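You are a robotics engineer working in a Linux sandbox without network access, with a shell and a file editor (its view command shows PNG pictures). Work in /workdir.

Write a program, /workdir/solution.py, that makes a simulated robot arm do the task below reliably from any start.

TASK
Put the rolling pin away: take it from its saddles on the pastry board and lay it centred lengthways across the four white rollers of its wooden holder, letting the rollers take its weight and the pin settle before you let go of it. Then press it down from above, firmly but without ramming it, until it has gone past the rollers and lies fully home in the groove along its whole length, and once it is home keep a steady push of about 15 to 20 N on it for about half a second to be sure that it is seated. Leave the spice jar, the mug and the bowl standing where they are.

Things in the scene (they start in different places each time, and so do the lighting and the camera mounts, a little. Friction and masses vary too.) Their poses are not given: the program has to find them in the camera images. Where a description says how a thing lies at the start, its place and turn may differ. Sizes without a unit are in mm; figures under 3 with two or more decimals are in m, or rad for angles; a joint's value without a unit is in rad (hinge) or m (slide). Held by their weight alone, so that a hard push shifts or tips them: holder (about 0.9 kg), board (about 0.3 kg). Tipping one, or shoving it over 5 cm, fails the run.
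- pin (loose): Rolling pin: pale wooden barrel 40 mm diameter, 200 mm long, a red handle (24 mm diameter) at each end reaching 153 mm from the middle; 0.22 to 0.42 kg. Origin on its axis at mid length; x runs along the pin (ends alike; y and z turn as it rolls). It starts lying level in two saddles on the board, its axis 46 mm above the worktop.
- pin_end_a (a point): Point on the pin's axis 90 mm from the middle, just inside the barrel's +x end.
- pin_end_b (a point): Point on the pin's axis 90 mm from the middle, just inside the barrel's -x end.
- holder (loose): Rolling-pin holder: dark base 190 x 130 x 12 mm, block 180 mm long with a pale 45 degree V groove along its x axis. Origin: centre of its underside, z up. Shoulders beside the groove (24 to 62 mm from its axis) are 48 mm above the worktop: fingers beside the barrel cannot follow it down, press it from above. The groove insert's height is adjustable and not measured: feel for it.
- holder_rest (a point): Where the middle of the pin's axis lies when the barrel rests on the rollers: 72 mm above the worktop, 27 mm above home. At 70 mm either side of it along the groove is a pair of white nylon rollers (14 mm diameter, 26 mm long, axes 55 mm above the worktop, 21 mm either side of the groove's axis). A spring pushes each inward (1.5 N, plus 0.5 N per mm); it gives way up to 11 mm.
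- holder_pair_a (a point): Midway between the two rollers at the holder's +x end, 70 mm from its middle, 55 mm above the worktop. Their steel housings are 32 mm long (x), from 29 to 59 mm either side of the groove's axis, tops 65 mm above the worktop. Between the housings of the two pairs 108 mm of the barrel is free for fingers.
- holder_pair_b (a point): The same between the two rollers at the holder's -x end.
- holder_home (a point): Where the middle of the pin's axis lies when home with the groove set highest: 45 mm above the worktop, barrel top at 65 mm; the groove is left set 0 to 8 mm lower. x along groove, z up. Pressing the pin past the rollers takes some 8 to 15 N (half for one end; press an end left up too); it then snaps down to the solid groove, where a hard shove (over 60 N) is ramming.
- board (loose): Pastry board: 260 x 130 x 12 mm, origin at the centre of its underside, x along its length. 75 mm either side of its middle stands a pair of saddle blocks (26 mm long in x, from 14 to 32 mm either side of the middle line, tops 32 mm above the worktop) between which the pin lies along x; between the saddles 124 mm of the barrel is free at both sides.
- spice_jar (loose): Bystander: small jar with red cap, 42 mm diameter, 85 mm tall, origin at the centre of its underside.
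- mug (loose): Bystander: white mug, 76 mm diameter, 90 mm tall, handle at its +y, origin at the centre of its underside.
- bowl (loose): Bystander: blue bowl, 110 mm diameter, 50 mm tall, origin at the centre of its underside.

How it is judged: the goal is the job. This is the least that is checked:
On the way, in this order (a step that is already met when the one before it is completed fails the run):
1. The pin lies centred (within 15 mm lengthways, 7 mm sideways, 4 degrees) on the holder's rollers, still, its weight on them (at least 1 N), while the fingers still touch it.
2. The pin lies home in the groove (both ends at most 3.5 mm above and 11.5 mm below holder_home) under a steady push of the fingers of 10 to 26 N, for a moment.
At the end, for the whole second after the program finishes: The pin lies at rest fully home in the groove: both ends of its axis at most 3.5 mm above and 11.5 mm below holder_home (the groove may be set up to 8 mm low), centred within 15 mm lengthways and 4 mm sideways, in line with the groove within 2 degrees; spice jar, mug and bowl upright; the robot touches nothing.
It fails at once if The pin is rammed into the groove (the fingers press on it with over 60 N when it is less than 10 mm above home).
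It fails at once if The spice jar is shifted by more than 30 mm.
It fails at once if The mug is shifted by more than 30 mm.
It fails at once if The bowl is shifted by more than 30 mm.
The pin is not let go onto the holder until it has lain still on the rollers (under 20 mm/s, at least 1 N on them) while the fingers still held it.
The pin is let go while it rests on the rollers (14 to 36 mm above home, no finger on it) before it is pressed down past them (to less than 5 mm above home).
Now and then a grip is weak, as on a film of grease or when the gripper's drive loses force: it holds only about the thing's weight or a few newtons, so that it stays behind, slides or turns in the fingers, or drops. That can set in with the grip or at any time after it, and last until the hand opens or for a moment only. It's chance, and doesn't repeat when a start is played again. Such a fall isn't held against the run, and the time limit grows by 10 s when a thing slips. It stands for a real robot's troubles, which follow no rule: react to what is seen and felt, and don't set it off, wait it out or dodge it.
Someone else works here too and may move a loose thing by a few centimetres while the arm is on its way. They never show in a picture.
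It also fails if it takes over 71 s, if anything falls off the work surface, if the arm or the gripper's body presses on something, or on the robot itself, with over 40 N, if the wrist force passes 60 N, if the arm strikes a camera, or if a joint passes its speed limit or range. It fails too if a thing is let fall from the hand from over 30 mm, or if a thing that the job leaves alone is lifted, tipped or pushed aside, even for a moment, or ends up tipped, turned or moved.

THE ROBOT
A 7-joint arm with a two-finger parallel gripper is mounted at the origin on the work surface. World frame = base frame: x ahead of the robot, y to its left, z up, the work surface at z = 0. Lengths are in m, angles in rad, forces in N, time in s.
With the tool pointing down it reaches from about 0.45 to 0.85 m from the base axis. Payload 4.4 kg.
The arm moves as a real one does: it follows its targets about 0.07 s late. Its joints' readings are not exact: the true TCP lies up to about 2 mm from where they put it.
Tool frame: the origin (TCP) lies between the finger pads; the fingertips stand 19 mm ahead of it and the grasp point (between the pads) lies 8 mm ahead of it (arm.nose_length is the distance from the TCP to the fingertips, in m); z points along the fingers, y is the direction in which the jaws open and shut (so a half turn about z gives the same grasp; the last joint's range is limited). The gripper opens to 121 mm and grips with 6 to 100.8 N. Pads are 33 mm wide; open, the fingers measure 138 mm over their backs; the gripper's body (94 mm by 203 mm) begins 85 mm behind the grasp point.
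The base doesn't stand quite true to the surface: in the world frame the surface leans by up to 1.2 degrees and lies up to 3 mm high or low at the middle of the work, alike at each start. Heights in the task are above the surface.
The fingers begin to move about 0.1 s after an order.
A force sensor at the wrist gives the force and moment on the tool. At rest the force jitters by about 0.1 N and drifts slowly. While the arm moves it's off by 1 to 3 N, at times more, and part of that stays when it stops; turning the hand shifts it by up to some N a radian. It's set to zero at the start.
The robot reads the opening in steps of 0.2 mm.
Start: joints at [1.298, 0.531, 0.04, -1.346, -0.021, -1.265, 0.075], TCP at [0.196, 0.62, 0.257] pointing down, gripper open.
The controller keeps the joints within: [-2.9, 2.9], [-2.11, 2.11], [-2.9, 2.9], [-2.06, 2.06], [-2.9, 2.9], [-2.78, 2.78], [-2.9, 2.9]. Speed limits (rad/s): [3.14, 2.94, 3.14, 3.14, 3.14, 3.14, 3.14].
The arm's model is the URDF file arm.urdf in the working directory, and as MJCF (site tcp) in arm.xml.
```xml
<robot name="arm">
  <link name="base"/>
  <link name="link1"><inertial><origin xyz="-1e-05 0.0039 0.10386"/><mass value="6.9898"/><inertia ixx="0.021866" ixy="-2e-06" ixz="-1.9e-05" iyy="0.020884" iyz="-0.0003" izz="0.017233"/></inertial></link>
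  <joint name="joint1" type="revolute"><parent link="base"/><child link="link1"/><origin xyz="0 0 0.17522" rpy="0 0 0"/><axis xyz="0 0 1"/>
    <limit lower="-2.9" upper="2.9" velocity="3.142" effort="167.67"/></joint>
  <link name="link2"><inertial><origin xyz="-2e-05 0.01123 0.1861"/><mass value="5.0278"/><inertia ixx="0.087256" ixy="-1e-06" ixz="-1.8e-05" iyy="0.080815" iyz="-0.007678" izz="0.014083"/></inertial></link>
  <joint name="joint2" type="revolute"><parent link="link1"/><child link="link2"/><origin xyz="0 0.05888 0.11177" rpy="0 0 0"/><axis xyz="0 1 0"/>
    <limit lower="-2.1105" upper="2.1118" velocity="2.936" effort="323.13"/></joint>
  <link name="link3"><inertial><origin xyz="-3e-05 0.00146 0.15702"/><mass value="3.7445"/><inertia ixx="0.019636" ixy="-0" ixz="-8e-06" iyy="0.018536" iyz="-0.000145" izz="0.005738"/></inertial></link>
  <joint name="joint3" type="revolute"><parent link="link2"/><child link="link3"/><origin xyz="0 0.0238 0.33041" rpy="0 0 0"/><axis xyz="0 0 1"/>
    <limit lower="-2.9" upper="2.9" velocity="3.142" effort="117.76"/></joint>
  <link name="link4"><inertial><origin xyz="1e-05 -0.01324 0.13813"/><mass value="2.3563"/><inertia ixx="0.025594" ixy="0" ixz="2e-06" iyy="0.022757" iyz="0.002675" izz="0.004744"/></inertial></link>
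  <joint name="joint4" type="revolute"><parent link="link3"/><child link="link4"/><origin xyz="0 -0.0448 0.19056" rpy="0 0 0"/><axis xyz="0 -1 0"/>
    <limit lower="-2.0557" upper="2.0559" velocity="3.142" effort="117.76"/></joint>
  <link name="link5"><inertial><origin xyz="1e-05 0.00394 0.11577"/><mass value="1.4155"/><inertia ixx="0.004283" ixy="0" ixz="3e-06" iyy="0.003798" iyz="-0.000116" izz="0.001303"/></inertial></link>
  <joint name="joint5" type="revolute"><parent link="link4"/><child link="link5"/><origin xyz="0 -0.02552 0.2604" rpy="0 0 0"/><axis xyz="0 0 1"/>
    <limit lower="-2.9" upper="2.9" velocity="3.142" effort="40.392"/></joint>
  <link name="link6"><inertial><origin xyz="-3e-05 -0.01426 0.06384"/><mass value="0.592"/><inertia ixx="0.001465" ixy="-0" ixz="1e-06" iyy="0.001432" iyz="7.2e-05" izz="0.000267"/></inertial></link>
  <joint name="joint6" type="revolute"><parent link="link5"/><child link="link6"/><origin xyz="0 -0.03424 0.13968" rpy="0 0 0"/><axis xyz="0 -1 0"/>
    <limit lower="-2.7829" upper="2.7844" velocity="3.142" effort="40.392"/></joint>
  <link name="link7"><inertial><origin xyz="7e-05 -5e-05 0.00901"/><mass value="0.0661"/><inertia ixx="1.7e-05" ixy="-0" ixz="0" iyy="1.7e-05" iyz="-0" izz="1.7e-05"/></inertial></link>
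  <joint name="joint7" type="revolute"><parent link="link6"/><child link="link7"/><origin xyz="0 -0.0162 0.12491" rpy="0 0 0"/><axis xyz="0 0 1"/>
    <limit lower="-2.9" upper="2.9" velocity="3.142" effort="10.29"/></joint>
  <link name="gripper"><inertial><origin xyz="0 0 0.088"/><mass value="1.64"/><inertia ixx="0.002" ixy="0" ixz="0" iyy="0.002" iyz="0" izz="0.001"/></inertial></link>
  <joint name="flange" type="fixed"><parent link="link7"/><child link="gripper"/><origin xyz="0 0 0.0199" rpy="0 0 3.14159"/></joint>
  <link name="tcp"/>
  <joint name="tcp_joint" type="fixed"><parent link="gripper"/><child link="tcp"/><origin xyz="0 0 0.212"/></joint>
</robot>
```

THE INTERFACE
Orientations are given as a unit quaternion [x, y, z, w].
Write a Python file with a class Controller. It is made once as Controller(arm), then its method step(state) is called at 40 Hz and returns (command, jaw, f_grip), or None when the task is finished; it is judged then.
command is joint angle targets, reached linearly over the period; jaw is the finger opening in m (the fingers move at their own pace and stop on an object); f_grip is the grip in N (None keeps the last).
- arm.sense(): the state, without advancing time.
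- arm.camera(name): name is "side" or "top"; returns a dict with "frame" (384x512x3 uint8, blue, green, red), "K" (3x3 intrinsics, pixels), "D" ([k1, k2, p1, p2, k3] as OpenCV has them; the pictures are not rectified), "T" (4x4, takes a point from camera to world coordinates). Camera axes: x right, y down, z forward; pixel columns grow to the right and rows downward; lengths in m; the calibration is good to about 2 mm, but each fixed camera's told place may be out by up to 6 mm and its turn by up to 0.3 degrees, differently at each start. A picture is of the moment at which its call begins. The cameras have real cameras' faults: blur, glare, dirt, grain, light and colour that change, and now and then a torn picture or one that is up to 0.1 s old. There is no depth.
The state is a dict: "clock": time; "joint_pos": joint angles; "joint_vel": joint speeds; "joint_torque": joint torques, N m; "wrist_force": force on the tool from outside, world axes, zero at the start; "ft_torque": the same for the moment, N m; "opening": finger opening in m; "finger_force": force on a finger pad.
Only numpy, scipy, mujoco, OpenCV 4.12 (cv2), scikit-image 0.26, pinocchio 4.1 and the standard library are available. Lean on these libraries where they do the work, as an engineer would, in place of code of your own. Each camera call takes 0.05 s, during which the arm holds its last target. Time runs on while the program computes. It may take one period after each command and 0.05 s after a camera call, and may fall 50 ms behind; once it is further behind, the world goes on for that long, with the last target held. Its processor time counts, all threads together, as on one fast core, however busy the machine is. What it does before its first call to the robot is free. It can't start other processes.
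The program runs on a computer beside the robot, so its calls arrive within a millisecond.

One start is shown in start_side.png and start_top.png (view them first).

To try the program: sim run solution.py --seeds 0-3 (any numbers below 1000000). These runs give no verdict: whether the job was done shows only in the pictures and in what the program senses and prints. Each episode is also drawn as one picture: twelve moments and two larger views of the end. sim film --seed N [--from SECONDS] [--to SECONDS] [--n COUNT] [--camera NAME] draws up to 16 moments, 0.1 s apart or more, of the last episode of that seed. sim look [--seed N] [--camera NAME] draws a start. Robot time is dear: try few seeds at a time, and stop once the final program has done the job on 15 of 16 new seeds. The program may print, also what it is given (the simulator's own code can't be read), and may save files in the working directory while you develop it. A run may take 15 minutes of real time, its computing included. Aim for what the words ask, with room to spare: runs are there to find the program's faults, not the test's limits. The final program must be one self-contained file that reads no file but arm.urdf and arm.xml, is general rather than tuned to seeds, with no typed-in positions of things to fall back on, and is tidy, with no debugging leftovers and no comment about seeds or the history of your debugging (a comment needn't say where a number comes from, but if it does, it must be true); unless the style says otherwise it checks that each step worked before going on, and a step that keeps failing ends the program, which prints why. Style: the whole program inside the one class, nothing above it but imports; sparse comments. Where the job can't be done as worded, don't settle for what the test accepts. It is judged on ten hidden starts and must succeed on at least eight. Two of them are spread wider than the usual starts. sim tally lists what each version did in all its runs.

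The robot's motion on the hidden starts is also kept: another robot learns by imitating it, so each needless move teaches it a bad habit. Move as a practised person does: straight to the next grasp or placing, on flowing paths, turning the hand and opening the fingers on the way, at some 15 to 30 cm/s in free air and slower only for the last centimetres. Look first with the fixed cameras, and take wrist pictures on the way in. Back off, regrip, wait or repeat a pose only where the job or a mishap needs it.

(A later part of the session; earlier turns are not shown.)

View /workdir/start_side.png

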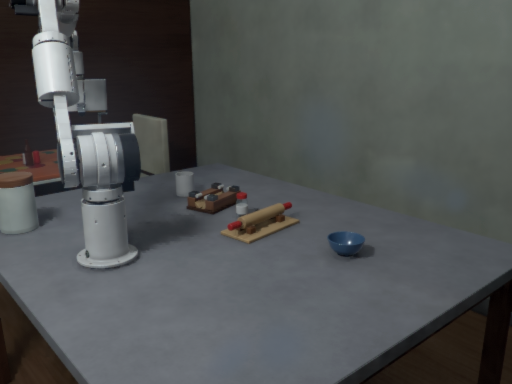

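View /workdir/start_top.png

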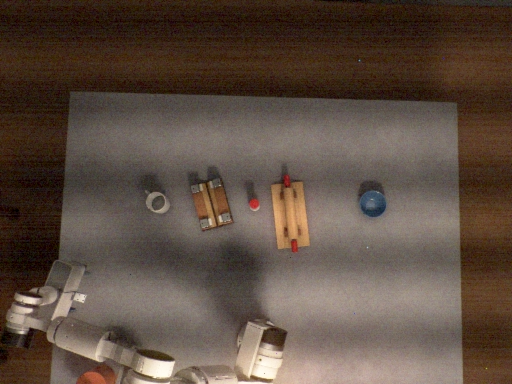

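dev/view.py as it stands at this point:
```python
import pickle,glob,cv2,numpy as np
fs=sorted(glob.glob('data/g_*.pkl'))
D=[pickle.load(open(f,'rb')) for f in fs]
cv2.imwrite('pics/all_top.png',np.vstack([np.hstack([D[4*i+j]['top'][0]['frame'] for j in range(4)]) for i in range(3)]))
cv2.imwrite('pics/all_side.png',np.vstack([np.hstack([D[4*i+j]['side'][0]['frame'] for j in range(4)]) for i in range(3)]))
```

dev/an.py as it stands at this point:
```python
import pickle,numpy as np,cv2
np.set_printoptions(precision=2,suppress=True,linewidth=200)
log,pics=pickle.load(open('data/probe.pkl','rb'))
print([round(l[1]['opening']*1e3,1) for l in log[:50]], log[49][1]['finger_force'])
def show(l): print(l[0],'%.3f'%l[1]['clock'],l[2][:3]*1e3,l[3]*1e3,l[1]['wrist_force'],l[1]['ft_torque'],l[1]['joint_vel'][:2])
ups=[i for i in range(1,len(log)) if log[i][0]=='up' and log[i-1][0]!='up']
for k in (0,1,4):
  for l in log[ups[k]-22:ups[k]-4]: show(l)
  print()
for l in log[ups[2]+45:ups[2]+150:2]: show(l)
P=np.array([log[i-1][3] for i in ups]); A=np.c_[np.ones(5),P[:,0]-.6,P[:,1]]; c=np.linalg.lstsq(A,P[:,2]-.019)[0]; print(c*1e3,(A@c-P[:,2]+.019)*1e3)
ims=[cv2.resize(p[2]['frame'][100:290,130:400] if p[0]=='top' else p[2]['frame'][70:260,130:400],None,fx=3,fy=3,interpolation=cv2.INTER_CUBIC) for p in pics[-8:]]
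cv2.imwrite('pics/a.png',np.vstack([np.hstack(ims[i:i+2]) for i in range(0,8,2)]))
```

```bash
cd /workdir; cat > solution.py <<'E'
import itertools

import cv2
import mujoco
import numpy as np
from scipy.spatial.transform import Rotation


class Controller:
    """Lays the rolling pin on its holder's rollers and presses it home.

    A pose is [x, y, z, yaw, pitch] in the worktop's frame. The hand's pose is that of
    a pin held in it. The job is a generator that yields once per control period.
    """

    class Failure(Exception):
        pass

    DT = 0.025
    SPEED, ACCEL, TURN_SPEED = 0.28, 0.8, 1.2
    LEAN = (0.0078, -0.0093, -0.0046)  # worktop z = a x + b y + c, from touching it at five points

    RADIUS, HALF_BARREL, HANDLE = 0.020, 0.100, 0.130
    Z_SADDLES, Z_REST, Z_HOME, Z_CAP, Z_CLEAR = 0.046, 0.072, 0.045, 0.080, 0.135
    DEPTH = 0.017  # fingertips below the axis of the held pin
    JAW_OPEN, JAW_RELEASE, GRIP, PUSH = 0.078, 0.056, 50.0, 17.5

    # Boxes (body, lower corner, upper corner) round the parts of the arm that hide things.
    ARM_BOXES = (
        ("link3", (-0.07, -0.07, -0.10), (0.07, 0.07, 0.12)),
        ("link4", (-0.08, -0.06, -0.08), (0.08, 0.15, 0.09)),
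        ("link4", (-0.04, -0.05, 0.0), (0.04, 0.02, 0.17)),
        ("link5", (-0.05, -0.05, -0.10), (0.05, 0.05, 0.07)),
        ("link6", (-0.03, -0.01, -0.08), (0.03, 0.05, 0.0)),
        ("link6", (-0.045, -0.05, -0.045), (0.045, 0.10, 0.045)),
        ("gripper", (-0.035, -0.035, -0.12), (0.035, 0.035, 0.0)),
        ("gripper", (-0.04, -0.105, 0.0), (0.04, 0.105, 0.14)),
        ("gripper", (-0.075, -0.025, 0.09), (0.0, 0.025, 0.14)),
        ("gripper", (-0.018, -0.05, 0.14), (0.018, 0.05, 0.232)),
    )

    def __init__(self, arm):
        self.arm = arm
        self.model = mujoco.MjModel.from_xml_path("arm.xml")
        self.data = mujoco.MjData(self.model)
        a, b, c = self.LEAN
        self.top_R = Rotation.from_rotvec([b, -a, 0]).as_matrix()
        self.top_p = np.array([0, 0, c])
        self.reach = arm.nose_length - self.DEPTH
        self.job = self.state = self.q = self.hand = self.goal = None
        self.moves = []
        self.pace = 1.0
        self.jaw, self.grip = self.JAW_OPEN, self.GRIP
        self.pin = self.holder = self.cap = self.board = None
        self.bias = np.zeros(5)  # where the hand finds a thing, less where the top camera sees it
        self.side_shift = np.zeros(2)  # pixels; makes the side camera agree with the top one
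        self.looks = {}
        x, y = np.meshgrid(np.arange(0.25, 0.95, 0.005), np.arange(-0.65, 0.65, 0.005), indexing="ij")
        self.area = np.stack([x, y, np.full_like(x, 0.05)], -1)
        self.handle_points = np.array([
            (self.HANDLE + s, 0.008 * np.cos(t), 0.008 * np.sin(t))
            for s in np.linspace(-0.02, 0.02, 9) for t in np.arange(6) * np.pi / 3])
        self.model_holder()

    def step(self, state):
        self.state = state
        if self.job is None:
            self.q = np.array(state["joint_pos"])
            self.hand = self.measured_hand()
            self.goal = self.hand.copy()
            self.job = self.run()
        try:
            next(self.job)
        except StopIteration:
            return None
        self.advance()
        self.q = self.solve(self.hand)
        return self.q.copy(), self.jaw, self.grip

    # ---- geometry and kinematics ----

    @staticmethod
    def axes(pose):
        """Columns: along the pin, across it, and up."""
        cy, sy, cp, sp = np.cos(pose[3]), np.sin(pose[3]), np.cos(pose[4]), np.sin(pose[4])
        return np.array([[cy * cp, -sy, -cy * sp], [sy * cp, cy, -sy * sp], [sp, 0, cp]])

    @staticmethod
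    def half_turn(angle):
        return (angle + np.pi / 2) % np.pi - np.pi / 2

    @staticmethod
    def corners(low, high):
        return np.array(list(itertools.product(*zip(low, high))))

    def forward(self, q):
        self.data.qpos[:] = q
        mujoco.mj_kinematics(self.model, self.data)
        return self.data.site_xpos[0].copy(), self.data.site_xmat[0].reshape(3, 3).copy()

    def measured_hand(self):
        p, R = self.forward(self.state["joint_pos"])
        p, u = (p + self.reach * R[:, 2] - self.top_p) @ self.top_R, R[:, 0] @ self.top_R
        return np.r_[p, np.arctan2(u[1], u[0]), np.arcsin(u[2])]

    def solve(self, pose):
        R_goal = self.top_R @ (self.axes(pose) * [1, -1, -1])
        p_goal = self.top_R @ pose[:3] + self.top_p - self.reach * R_goal[:, 2]
        q, J = self.q.copy(), np.zeros((6, 7))
        for _ in range(2):
            p, R = self.forward(q)
            mujoco.mj_comPos(self.model, self.data)
            mujoco.mj_jacSite(self.model, self.data, J[:3], J[3:], 0)
            error = np.r_[p_goal - p, cv2.Rodrigues(R_goal @ R.T)[0].ravel()]
            inverse = J.T @ np.linalg.inv(J @ J.T + 1e-5 * np.eye(6))
            elbow_up = -0.02 * q[2] * np.eye(7)[2]
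            q += inverse @ (error - J @ elbow_up) + elbow_up
        q = self.q + (q - self.q) / max(1, np.abs(q - self.q).max() / (2.2 * self.DT))
        return np.clip(q, *(0.99 * self.model.jnt_range.T))

    def force(self):
        return np.asarray(self.state["wrist_force"]) @ self.top_R

    # ---- vision: pictures ----

    def picture(self, name):
        """A white-balanced picture as maps of colour, with the arm masked out."""
        self.forward(self.arm.sense()["joint_pos"])
        shot = self.arm.camera(name)
        T = np.asarray(shot["T"])
        view = {"name": name, "K": np.asarray(shot["K"]), "D": shot["D"],
                "R": self.top_R.T @ T[:3, :3], "eye": (T[:3, 3] - self.top_p) @ self.top_R}
        frame = shot["frame"]
        u, v = np.clip(self.project(view, self.area[::6, ::6]), 0, (511, 383)).astype(int).T
        white = np.maximum(np.median(frame[v, u].reshape(-1, 3), 0), 1)
        mix = np.array([[-1, 0, 1], [1, -2, 1], [1 / 3, 1 / 3, 1 / 3]]) / white
        smooth = cv2.GaussianBlur(frame.astype(np.float32), (5, 5), 0.7)
        warm, red, light = cv2.split(cv2.transform(smooth, mix))
        light += 0.3
        warm /= light
        view["red"] = red / light - 0.2 * np.maximum(warm, 0)
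        light = cv2.log(light)
        view["clear"] = np.ones(frame.shape[:2], np.float32)
        for body, low, high in self.ARM_BOXES:
            link = self.data.body(body)
            points = self.corners(low, high) @ link.xmat.reshape(3, 3).T + link.xpos
            self.hide(view, (points - self.top_p) @ self.top_R)
        view["maps"] = [warm, light - cv2.blur(light, (15, 15))]
        return view

    def hide(self, view, points):
        outline = cv2.convexHull(self.project(view, points).round().astype(np.int32))
        cv2.fillConvexPoly(view["clear"], outline, 0)

    def project(self, view, points):
        p = (points - view["eye"]) @ view["R"]
        x, y = p[..., 0] / p[..., 2], p[..., 1] / p[..., 2]
        r2, K = x * x + y * y, view["K"]
        gain = 1 + r2 * (view["D"][0] + r2 * view["D"][1])
        centre = K[:2, 2] + (self.side_shift if view["name"] == "side" else 0)
        return np.stack([K[0, 0] * x * gain + centre[0], K[1, 1] * y * gain + centre[1]], -1)

    def unproject(self, view, pixel, z):
        flat = cv2.undistortPoints(np.array([[pixel]], float), view["K"], np.asarray(view["D"], float))
        ray = view["R"] @ np.r_[flat.ravel(), 1]
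        return view["eye"] + ray * (z - view["eye"][2]) / ray[2]

    @staticmethod
    def sample(image, pixels):
        return cv2.remap(image, pixels.astype(np.float32), None, cv2.INTER_LINEAR)

    # ---- vision: the pin, by its red handles ----

    def red_spots(self, view, region):
        """Whole red patches in a box of pixels, as (centre, second moments)."""
        red, edge = view["red"], 14
        u0, v0 = np.maximum(region.min(0).astype(int), edge)
        u1, v1 = np.minimum(region.max(0).astype(int), np.array(red.shape[::-1]) - edge - 1)
        if u1 <= u0 or v1 <= v0:
            return []
        part = cv2.GaussianBlur(red[v0:v1, u0:u1], (5, 5), 1.2)
        rows, cols = np.nonzero((part == cv2.dilate(part, np.ones((7, 7)))) & (part > 0.13))
        heights, spots = part[rows, cols], []
        for i in np.argsort(-heights)[:8]:
            if heights[i] < 0.3 * heights.max():
                break
            u, v = u0 + cols[i], v0 + rows[i]
            window = np.s_[v - edge:v + edge + 1, u - edge:u + edge + 1]
            labels = cv2.connectedComponents((red[window] > 0.5 * heights[i]).astype(np.uint8))[1]
            patch = labels == labels[edge, edge]
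            if not labels[edge, edge] or not 12 < patch.sum() < 170:
                continue
            if cv2.erode(view["clear"][window], np.ones((3, 3)))[patch].min() == 0:
                continue
            weight = np.clip(red[window] / heights[i] - 0.5, 0, 0.25) * patch
            m = cv2.moments(weight)
            centre = np.array([m["m10"], m["m01"]]) / m["m00"] + (u - edge, v - edge)
            if all(np.linalg.norm(centre - other) > 4 for other, _ in spots):
                spots.append((centre, np.array([[m["mu20"], m["mu11"]], [m["mu11"], m["mu02"]]]) / m["m00"]))
        return spots

    def handle_pixels(self, view, pose):
        """Middle of the part of each handle that the barrel does not hide."""
        R, pixels = self.axes(pose), []
        for end in (1, -1):
            frame = R * [end, 1, 1]
            points, eye = self.handle_points, (view["eye"] - pose[:3]) @ frame
            weight = np.ones(len(points))
            if eye[0] < 0:
                rays = eye - points
                at_face = points + rays * ((self.HALF_BARREL - points[:, :1]) / rays[:, :1])
                weight = np.clip(0.5 + (np.hypot(*at_face[:, 1:].T) - self.RADIUS) / 0.006, 1e-3, 1)
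            pixels.append(self.project(view, pose[:3] + frame @ (weight @ points / weight.sum())))
        return np.array(pixels)

    def find_pin(self, top):
        """Search the whole work area for a pair of handles; the spare red spot is the jar's cap."""
        spots = self.red_spots(top, self.project(top, self.area[::139, ::259]).reshape(-1, 2))
        best, best_score = None, 0
        for i, j in itertools.combinations(range(len(spots)), 2):
            a, b = (self.unproject(top, spots[k][0], self.Z_SADDLES) for k in (i, j))
            along = (spots[i][0] - spots[j][0]) / np.linalg.norm(spots[i][0] - spots[j][0])
            slender = min(along @ spots[k][1] @ along / np.trace(spots[k][1]) for k in (i, j))
            wood = self.sample(top["maps"][0], np.linspace(spots[i][0], spots[j][0], 20)[None, 4:-4])
            score = slender - 0.5 - 4 * abs(np.linalg.norm(a - b) - 2 * self.HANDLE)
            if score > best_score and np.median(wood) > 0.1:
                best, best_score = (i, j, a, b), score
        if best is None:
            return None
        i, j, a, b = best
        spare = [s for k, s in enumerate(spots) if k not in (i, j)]
        if spare:
            self.cap = self.unproject(top, spare[0][0], self.Z_CAP)
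        return np.r_[(a + b) / 2, self.half_turn(np.arctan2(*(a - b)[1::-1])), 0]

    def align_side(self, side, pin):
        marks = self.handle_pixels(side, pin)
        if self.cap is not None:
            marks = np.vstack([marks, self.project(side, self.cap)])
        spots = self.red_spots(side, np.vstack([marks - 14, marks + 14]))
        shifts = np.array([s[0] - m for m in marks for s in spots if np.linalg.norm(s[0] - m) < 10])
        if len(shifts):
            agree = np.linalg.norm(shifts[:, None] - shifts, axis=2) < 1.5
            self.side_shift = self.side_shift + shifts[agree[agree.sum(1).argmax()]].mean(0)

    def fit_pin(self, views, prior, spread):
        """The pose near a prior that explains the handles seen, or None if they don't settle it."""
        sights = []
        for view in views:
            marks = self.handle_pixels(view, prior)
            spots = [s[0] for s in self.red_spots(view, np.vstack([marks - 22, marks + 22]))]
            if self.cap is not None:
                spots = [s for s in spots if np.linalg.norm(s - self.project(view, self.cap)) > 7]
            for end, mark in enumerate(marks):
                own = [s for s in spots if np.linalg.norm(s - mark) < min(22, np.linalg.norm(s - marks[1 - end]))]
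                if own:
                    sights.append((view, end, min(own, key=lambda s: np.linalg.norm(s - mark))))
        for count in (len(sights), len(sights) - 1):
            if count < 2:
                break
            fits = [self.fit_sights(s, prior, np.array(spread)) for s in itertools.combinations(sights, count)]
            pose, misfit = min(fits, key=lambda fit: fit[1])
            if misfit < 5 * count:
                return pose
        return None

    def fit_sights(self, sights, prior, spread):
        basis = np.eye(5)
        basis[:2, :2] = self.axes(np.r_[prior[:4], 0])[:2, :2]
        basis *= spread

        def residual(k):
            pose = prior + basis @ k
            return np.concatenate([k] + [(self.handle_pixels(v, pose)[e] - s) / 0.5 for v, e, s in sights])

        k = np.zeros(5)
        r = residual(k)
        J = np.array([(residual(0.05 * d) - r) / 0.05 for d in np.eye(5)]).T
        for _ in range(3):
            k -= np.linalg.lstsq(J, r, rcond=None)[0]
            r = residual(k)
        return prior + basis @ k, r @ r

    # ---- vision: the holder, by a model of its faces ----

    def model_holder(self):
        """Points on the holder's faces, the face of each, and templates for the first search."""
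        parts = [((-95, -65, 0), (95, 65, 12))]
        for y in (1, -1):
            parts.append(((-90, 24 * y, 12), (90, 62 * y, 48)))
            for x in (1, -1):
                parts.append(((54 * x, 29 * y, 48), (86 * x, 59 * y, 65)))
                parts.append(((57 * x, 15 * y, 50), (83 * x, 27 * y, 60)))
        self.boxes = np.sort(np.array(parts, float), axis=1) / 1000
        faces = []
        for low, high in self.boxes:
            for axis, level in ((2, high), (0, low), (0, high), (1, low), (1, high)):
                origin = np.where(np.arange(3) == axis, level, low)
                faces.append((origin, *np.delete(np.diag(high - low), axis, 0)))
        for y in (1, -1):
            faces.append(((-0.09, 0.003 * y, 0.016), (0.18, 0, 0), (0, 0.021 * y, 0.021)))
        faces.append(((-0.09, -0.003, 0.015), (0.18, 0, 0), (0, 0.006, 0)))
        points = []
        for origin, a, b in faces:
            s, t = ((np.arange(n) + 0.5) / n for n in (max(1, round(np.linalg.norm(e) / 0.0045)) for e in (a, b)))
            points.append((np.add(origin, s[:, None, None] * a) + t[:, None] * b).reshape(-1, 3))
        self.faces = np.repeat(np.arange(len(points)), [len(p) for p in points])
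        self.points = np.vstack(points)

        x, y = np.meshgrid(*[np.arange(-24, 25) * 0.005] * 2, indexing="ij")
        self.templates = []
        for yaw in np.radians(np.arange(-90, 90, 10)):
            s, t = abs(x * np.cos(yaw) + y * np.sin(yaw)), abs(y * np.cos(yaw) - x * np.sin(yaw))
            wood = (s < 0.092) & (t < 0.063) & ~((s > 0.054) & (t > 0.014))
            self.templates.append((yaw, cv2.GaussianBlur(wood.astype(np.float32), (5, 5), 1)))

    def facing(self, view, pose):
        """Which of the holder's points the holder itself does not hide."""
        rays = (view["eye"] - pose[:3]) @ self.axes(pose) - self.points
        start, inverse = (self.points + 2e-4 * rays).T.copy(), 1 / rays.T.copy()
        seen = np.ones(len(rays), bool)
        for low, high in self.boxes:
            a, b = (low[:, None] - start) * inverse, (high[:, None] - start) * inverse
            seen &= np.maximum(np.minimum(a, b).max(0), 0) > np.maximum(a, b).min(0)
        return seen

    def holder_colours(self, view, poses, points):
        """For each pose: the colour maps at the points, and whether the points are in the clear."""
        c, s = np.cos(poses[:, 3:4]), np.sin(poses[:, 3:4])
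        x, y, z = points.T
        world = np.stack([poses[:, :1] + c * x - s * y, poses[:, 1:2] + s * x + c * y, poses[:, 2:3] + z], -1)
        pixels = self.project(view, world)
        return np.array([self.sample(m, pixels) for m in view["maps"]]), self.sample(view["clear"], pixels)

    @staticmethod
    def pose_grid(pose, xs, yaws):
        return pose + np.array([(x, y, 0, yaw, 0) for x in xs for y in xs for yaw in yaws])

    def descend_cost(self, cost, pose, strides):
        steps = np.array([-1, 0, 1])
        for stride in strides:
            poses = self.pose_grid(pose, steps * stride, steps * stride / 0.09)
            pose = poses[cost(poses).argmin()]
            yield
        return pose

    def find_holder(self, top):
        pixels = self.project(top, self.area)
        warm = np.maximum(self.sample(top["maps"][0], pixels), 0)
        best = (0, None)
        for yaw, template in self.templates:
            _, score, _, (col, row) = cv2.minMaxLoc(cv2.matchTemplate(warm, template, cv2.TM_CCOEFF_NORMED))
            if score > best[0]:
                best = (score, np.r_[self.area[row + 24, col + 24, :2], 0, yaw, 0])
        if best[0] < 0.6:
            return None
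        yield
        seen = self.facing(top, best[1])
        points = self.points[seen]
        members = self.faces[seen][:, None] == np.unique(self.faces[seen])
        members = (members / np.sqrt(members.sum(0))).astype(np.float32)

        def unevenness(poses):
            colours, _ = self.holder_colours(top, poses, points)
            return ((colours ** 2).sum(2) - ((colours @ members) ** 2).sum(2)).sum(0)

        return (yield from self.descend_cost(unevenness, best[1], (0.004, 0.004, 0.002, 0.002, 0.001, 0.001, 0.0005)))

    def learn_holder(self, views):
        for view in views:
            points = self.points[self.facing(view, self.holder)]
            colours, clear = self.holder_colours(view, self.holder[None], points)
            keep = np.random.default_rng(0).permutation(np.flatnonzero(clear[0] == 1))[:900]
            self.looks[view["name"]] = points[keep], colours[:, :, keep]

    def holder_mismatch(self, views, poses, count=None):
        """Near 0 where the pictures show the holder as it was learnt, near 1 where they do not."""
        total, weight = 0, 0
        for view in views:
            points, learnt = self.looks[view["name"]]
            if len(points):
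                colours, clear = self.holder_colours(view, poses, points[:count])
                error = ((colours - learnt[:, :, :count]) ** 2).sum(0) / learnt.var(2).sum()
                total = total + (clear * error / (error + 0.4)).sum(1)
                weight = weight + clear.sum(1)
        return (total + 10) / (weight + 20)
E
cat > dev/off.py <<'E'
import sys,pickle,glob,cv2,numpy as np,time
sys.path.insert(0,'.')
from solution import Controller
cv2.setNumThreads(1)
np.set_printoptions(precision=1,suppress=True,linewidth=200)
U=np.array([1e3,1e3,1e3,57.3,57.3])
class Arm:
    nose_length=.019
    def sense(s): return s.st
    def camera(s,n): return s.c[n]
def drive(g):
    try:
        while True: next(g)
    except StopIteration as e: return e.value
def views(C,st,c):
    C.arm.st=st; C.arm.c=c; return [C.picture(n) for n in c]
def draw(C,v,frame,holder,pin,box,z=4):
    u0,v0,u1,v1=box
    f=frame.astype(float); f=(f*110/np.median(f[v0:v1,u0:u1])).clip(0,255).astype(np.uint8)
    im=cv2.resize(f[v0:v1,u0:u1],None,fx=z,fy=z,interpolation=cv2.INTER_CUBIC)
    P=lambda p:tuple(((np.array(p)-(u0,v0)+.5)*z).round().astype(int).tolist())
    m=cv2.resize(v['clear'][v0:v1,u0:u1],None,fx=z,fy=z)<.5; im[m,1]=im[m,1]//2+100
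    if holder is not None:
      for lo,hi in C.boxes[1:]:
        p=C.project(v,C.corners(lo,hi)[[1,3,7,5]]@C.axes(holder).T+holder[:3])
        cv2.polylines(im,[np.array([P(x) for x in p])],True,(0,255,0),1)
    if pin is not None:
      for p in C.handle_pixels(v,pin): cv2.circle(im,P(p),3,(255,255,0),-1)
    return im
if __name__=='__main__':
  ims=[];im2=[]
  for f in sorted(glob.glob('data/g_*.pkl')):
    d=pickle.load(open(f,'rb')); print()
    for i in range(4):
        C=Controller(Arm()); t0=time.process_time()
        top,side=views(C,d['st'],{'top':d['top'][i],'side':d['side'][i]}); t1=time.process_time()
        pin=C.find_pin(top); t2=time.process_time()
        h=drive(C.find_holder(top)); t3=time.process_time()
        if pin is None or h is None: print('FAIL',pin,h); continue
        C.align_side(side,pin); t4=time.process_time()
        p2=C.fit_pin([side],pin,(.03,.03,.001,.2,.005)); t5=time.process_time()
        sp=C.red_spots(top,np.array([[100,100],[420,300]])); L=[np.linalg.norm(C.unproject(top,a[0],.046)-pin[:3])*1e3 for a in sp]
        print(pin*U,h*U,C.side_shift,None if p2 is None else (p2-pin)*U,np.array(L),np.diff([t0,t1,t2,t3,t4,t5])*1e3)
    ims.append(draw(C,top,d['top'][i]['frame'],h,pin,(170,150,390,265),3)); im2.append(draw(C,side,d['side'][i]['frame'],h,pin,(150,155,370,270),3))
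  cv2.imwrite('pics/a.png',np.vstack([np.hstack(x[i:i+3]) for x in (ims,im2) for i in range(0,12,3)]))
E
OMP_NUM_THREADS=1 python dev/off.py
```

View /workdir/pics/a.png

```text

[559.8  81.5  46.  -15.5   0. ] [720.  485.5   0.  -86.2   0. ] [-0.7  1.3] [ 1.6  1.8  0.  -1.1  0. ] [160.3 131.  131. ] [16.2  1.9 38.4  0.8  2.1]
[559.9  81.5  46.  -15.5   0. ] [709.5 344.5   0.  -89.2   0. ] [-0.7  1.3] [ 1.6  1.8  0.  -1.1  0. ] [160.3 131.  131. ] [14.3  1.7 34.6  0.9  2. ]
[559.8  81.5  46.  -15.5   0. ] [699.5 349.5   0.  -79.2   0. ] [-0.7  1.3] [ 1.7  1.8  0.  -1.1  0. ] [160.2 131.  131. ] [ 6.2  1.4 35.5  0.9  2.1]
[559.9  81.5  46.  -15.5   0. ] [ 837.5 -364.5    0.    16.7    0. ] [-0.7  1.3] [ 1.6  1.8  0.  -1.2  0. ] [160.2 130.9 130.9] [ 5.4  1.5 40.2  0.9  2.3]

[ 533.1 -275.    46.    14.     0. ] [444.5 240.5   0.   -3.5   0. ] [5.2 2.2] [ 2.   0.   0.1 -0.   0.1] [255.4 131.5 131.5] [ 6.6  1.6 43.3  1.3  2.4]
[ 533.1 -275.    46.    14.1    0. ] [444.5 240.5   0.   -3.5   0. ] [5.2 2.2] [ 2.1 -0.   0.1 -0.1  0.1] [131.5 255.3 131.5] [ 6.   1.5 40.7  1.   1.8]
[ 533.2 -275.1   46.    14.     0. ] [444.5 240.5   0.   -3.5   0. ] [5.2 2.2] [ 2.1  0.   0.1 -0.   0.1] [255.3 131.6 131.6] [ 7.2  1.8 38.8  0.9  1.9]
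[ 533.1 -275.    46.    14.1    0. ] [444.5 240.5   0.   -3.5   0. ] [5.2 2.2] [ 2.1  0.   0.1 -0.   0.1] [255.3 131.6 131.6] [ 6.2  1.4 36.2  1.   2.1]

[536.6 290.2  46.   -5.2   0. ] [ 603.5 -203.     0.   -12.2    0. ] [-0.2  0.2] [ 3.8  4.9  0.  -0.2  0. ] [264.9 130.5 130.5] [ 5.2  1.4 36.4  0.9  2.1]
[536.6 290.2  46.   -5.2   0. ] [454.5  19.    0.  -69.2   0. ] [-0.  0.] [ 4.1  4.7  0.  -0.7 -0. ] [264.9 130.6 130.6] [ 5.   1.3 34.3  0.8  1.8]
[536.5 290.2  46.   -5.2   0. ] [ 603.5 -202.5    0.   -11.9    0. ] [ 0.1 -0.3] [ 0.1  0.1 -0.  -0.2 -0. ] [265.  130.6 130.6] [ 4.8  1.2 30.6  0.8  1.7]
[536.6 290.2  46.   -5.2   0. ] [ 603.5 -203.     0.   -12.2    0. ] [-0.  0.] [ 4.   5.4  0.  -0.1 -0. ] [265.1 130.5 130.5] [ 4.2  1.2 32.4  0.9  2.1]

[ 489.5 -298.2   46.    -0.1    0. ] [631.5  90.5   0.  -12.5   0. ] [-1.1  0.5] [-0.2 -0.2  0.  -0.2  0.1] [298.1 131.2 131.2] [ 4.9  1.3 35.4  1.1  2. ]
[ 489.3 -298.1   46.    -0.1    0. ] [631.5  90.5   0.  -12.5   0. ] [-1.2  0.5] [-0.2 -0.2  0.  -0.3  0.1] [298.1 131.1 131.1] [ 5.1  1.2 37.4  1.   2.1]
[ 489.2 -298.1   46.    -0.1    0. ] [631.5  90.5   0.  -12.5   0. ] [-1.1  0.5] [-0.1 -0.1  0.  -0.2  0. ] [298.2 130.9 130.9] [ 5.2  1.3 39.9  0.8  2.1]
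[ 489.5 -298.1   46.    -0.1    0. ] [631.5  90.5   0.  -12.5   0. ] [-1.2  0.5] [-0.2 -0.2  0.  -0.2  0.1] [298.1 131.1 131.1] [ 5.4  1.4 39.3  0.9  2. ]

[ 519.  -268.5   46.   -23.2    0. ] [756.5 479.5   0.  -50.8   0. ] [-0.  -1.4] [ 2.4  1.2  0.1 -0.6  0.1] [320.5 130.8 130.8] [ 5.3  1.4 36.9  0.8  1.9]
[ 518.9 -268.5   46.   -23.2    0. ] [760.  410.5   0.  -70.8   0. ] [-0.  -1.4] [ 2.3  1.1  0.1 -0.7  0.1] [320.5 130.7 130.7] [ 4.8  1.2 37.5  0.9  1.9]
[ 519.  -268.5   46.   -23.2    0. ] [520.5 167.5   0.  -17.1   0. ] [ 0.  -1.3] [ 2.5  1.4  0.1 -0.7  0.1] [320.4 130.8 130.8] [ 4.9  1.4 37.1  0.8  1.6]
[ 518.9 -268.5   46.   -23.2    0. ] [520.5 167.5   0.  -17.1   0. ] [-0.1 -1.4] [ 2.2  1.1  0.1 -0.6  0.1] [320.4 130.8 130.8] [ 5.7  1.3 34.5  1.1  1.8]

[482.8 265.   46.    5.    0. ] [ 581.  -147.5    0.   -16.2    0. ] [-2.  -1.4] [ 3.3  3.6  0.  -0.6  0. ] [267.6 132.6 132.6] [ 6.3  1.3 31.6  0.8  1.8]
[483.3 265.6  46.    5.1   0. ] [ 581.  -147.5    0.   -16.5    0. ] [-2.  -1.2] [ 4.   5.5  0.1 -1.   0. ] [267.9 132.2 132.2] [ 5.4  1.6 34.1  0.8  1.8]
[483.4 265.7  46.    4.8   0. ] [ 581.  -147.5    0.   -16.2    0. ] [-2.1 -1.2] [ 4.8  5.7  0.  -0.6  0. ] [268.1 132.2 132.2] [ 6.   1.3 32.5  0.8  1.9]
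[482.5 265.5  46.    5.    0. ] [ 581.  -147.5    0.   -16.2    0. ] [-2.  -1.2] [ 4.3  5.2  0.1 -0.9  0. ] [268.3 132.1 132.1] [ 5.6  1.6 34.3  0.9  2. ]

[509.6 152.6  46.   12.7   0. ] [ 587.  -172.5    0.    -5.9    0. ] [-0.2 -1.7] [ 3.1  2.5  0.  -0.6  0.1] [174.8 130.5 130.5 569.5 468.5 557.5] [ 6.8  1.5 36.1  1.2  2.1]
[508.8 151.6  46.   12.6   0. ] [ 587.  -172.5    0.    -5.9    0. ] [-0.2 -1.7] [ 3.4  2.8  0.  -0.3  0. ] [175.2 131.4 131.4 596.9 556.5 490.4 535.1] [ 5.9  1.9 38.1  1.1  1.8]
[509.7 152.2  46.   12.7   0. ] [ 587.  -172.5    0.    -5.9    0. ] [-0.3 -1.7] [ 3.   2.6  0.  -0.6  0.1] [174.7 131.3 131.3 573.5 495.  475.5] [ 8.5  1.5 32.1  1.   1.9]
[508.6 151.5  46.   12.4   0. ] [ 587.  -172.5    0.    -5.9    0. ] [-0.1 -1.8] [ 3.2  3.2  0.1 -0.1  0.1] [131.5 173.8 131.5 533.1] [ 4.8  1.4 31.9  0.8  1.9]

[515.4 212.5  46.   20.8   0. ] [643.  -81.    0.   -4.5   0. ] [0.6 1.7] [ 2.5  3.5  0.1 -0.7  0.1] [131.2 202.9 131.2] [ 5.9  1.4 37.1  0.8  2.1]
[515.3 212.5  46.   20.8   0. ] [643.  -81.    0.   -4.5   0. ] [0.6 1.7] [ 2.6  3.4  0.1 -0.7  0.1] [203. 131. 131.] [ 6.9  1.3 36.3  0.8  2. ]
[515.5 212.5  46.   20.8   0. ] [642.5 -82.    0.   -4.6   0. ] [0.6 1.7] [ 2.5  3.4  0.1 -0.6  0.1] [131.1 203.1 131.1] [ 5.   1.3 34.   0.8  1.9]
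[515.6 212.6  46.   20.8   0. ] [642.5 -82.    0.   -4.6   0. ] [0.6 1.7] [ 2.5  3.3  0.1 -0.7  0.1] [131.2 203.1 131.2] [ 6.3  1.3 34.1  0.9  1.8]

[ 545.2 -223.3   46.   -38.2    0. ] [744.5  -1.5   0.  -49.2   0. ] [-3.2 -0.3] [ 1.3  2.1  0.  -0.4  0. ] [192.8 131.6 131.6] [ 7.3  1.3 36.7  0.8  1.9]
[ 545.2 -223.3   46.   -38.2    0. ] [738.  237.    0.  -95.1   0. ] [-3.2 -0.3] [ 1.4  2.1  0.  -0.4  0. ] [192.7 131.7 131.7] [ 5.6  1.5 33.8  1.1  1.8]
[ 545.2 -223.4   46.   -38.1    0. ] [747.5 302.5   0.  -89.7   0. ] [-3.2 -0.1] [ 1.9  2.7  0.1 -0.6  0. ] [192.7 131.6 131.6] [ 5.1  1.3 36.1  1.   2. ]
[ 545.2 -223.3   46.   -38.2    0. ] [720.5 309.5   0.  -53.    0. ] [-3.2 -0.4] [ 1.1  1.8  0.  -0.3  0. ] [192.7 131.8 131.8] [ 4.8  1.4 33.3  1.   2.2]

[ 553.5 -130.6   46.    11.     0. ] [508.5 284.    0.   14.9   0. ] [-4.1  0.8] [ 1.4  1.1  0.  -0.6  0.1] [207.5 132.2 132.2] [ 6.8  1.6 40.3  1.   1.9]
[ 553. -130.   46.   11.    0.] [508.5 284.5   0.   14.9   0. ] [-4.1  0.8] [ 2.   0.8  0.  -0.5  0.1] [132.2 207.6 132.2 348.4 441. ] [ 5.7  2.3 36.   1.   2. ]
[ 552.3 -129.2   46.    10.9    0. ] [508.5 284.    0.   15.2   0. ] [-3.8  0.8] [ 2.   0.8  0.  -0.4  0.1] [207.8 131.8 131.8 453.4] [ 5.   1.5 38.   1.1  1.9]
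[ 552.7 -129.3   46.    10.9    0. ] [508.5 284.    0.   15.2   0. ] [-3.9  0.8] [ 1.8  0.7  0.  -0.4  0.1] [132.2 207.  132.2 240.6] [ 5.5  1.7 43.6  0.9  2. ]

[515.9 132.2  46.  -41.2   0. ] [ 565.  -227.5    0.   -13.2    0. ] [-2.7  0.4] [16.  11.5 -0.3 -8.3  0.1] [183.7 130.8 130.8] [ 6.3  1.4 39.8  0.8  2.1]
[515.8 132.2  46.  -41.3   0. ] [ 565.  -227.5    0.   -13.5    0. ] [-2.7  0.4] [15.9 11.3 -0.3 -8.3  0.1] [183.6 130.7 130.7] [ 5.6  1.4 37.7  0.7  2. ]
[515.9 132.4  46.  -41.5   0. ] [ 565.  -227.5    0.   -13.5    0. ] [-2.7  0.4] [15.7 11.1 -0.3 -8.2  0.1] [183.9 130.4 130.4] [ 6.9  1.6 41.3  0.8  2.2]
[516.1 132.5  46.  -41.5   0. ] [ 565.  -227.5    0.   -13.2    0. ] [-2.7  0.4] [15.6 11.1 -0.3 -8.2  0.1] [184.1 130.4 130.4] [ 5.2  1.3 34.4  0.7  1.8]

[524.8 105.   46.   -0.1   0. ] [ 583.  -269.5    0.    12.2    0. ] [4.5 0.2] [-3.1 13.   0.2 -8.4  0.2] [146.  130.8 130.8] [ 5.9  1.5 37.6  0.9  2. ]
[524.8 105.   46.    0.    0. ] [704.5 495.    0.  -59.7   0. ] [4.5 0.2] [-3.1 13.1  0.2 -8.4  0.2] [145.9 130.7 130.7] [ 9.9  1.3 38.5  1.   2.2]
[524.8 105.1  46.    0.    0. ] [ 583.  -269.     0.    12.2    0. ] [4.6 0.2] [-3.2 13.   0.2 -8.4  0.2] [146.1 130.7 130.7] [ 6.2  1.5 40.2  0.9  1.8]
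[525. 105.  46.  -0.   0.] [696.  470.5   0.  -79.2   0. ] [4.5 0.2] [-3.1 13.1  0.2 -8.4  0.2] [145.9 130.7 130.7] [ 7.   1.5 38.1  1.   1.7]
```

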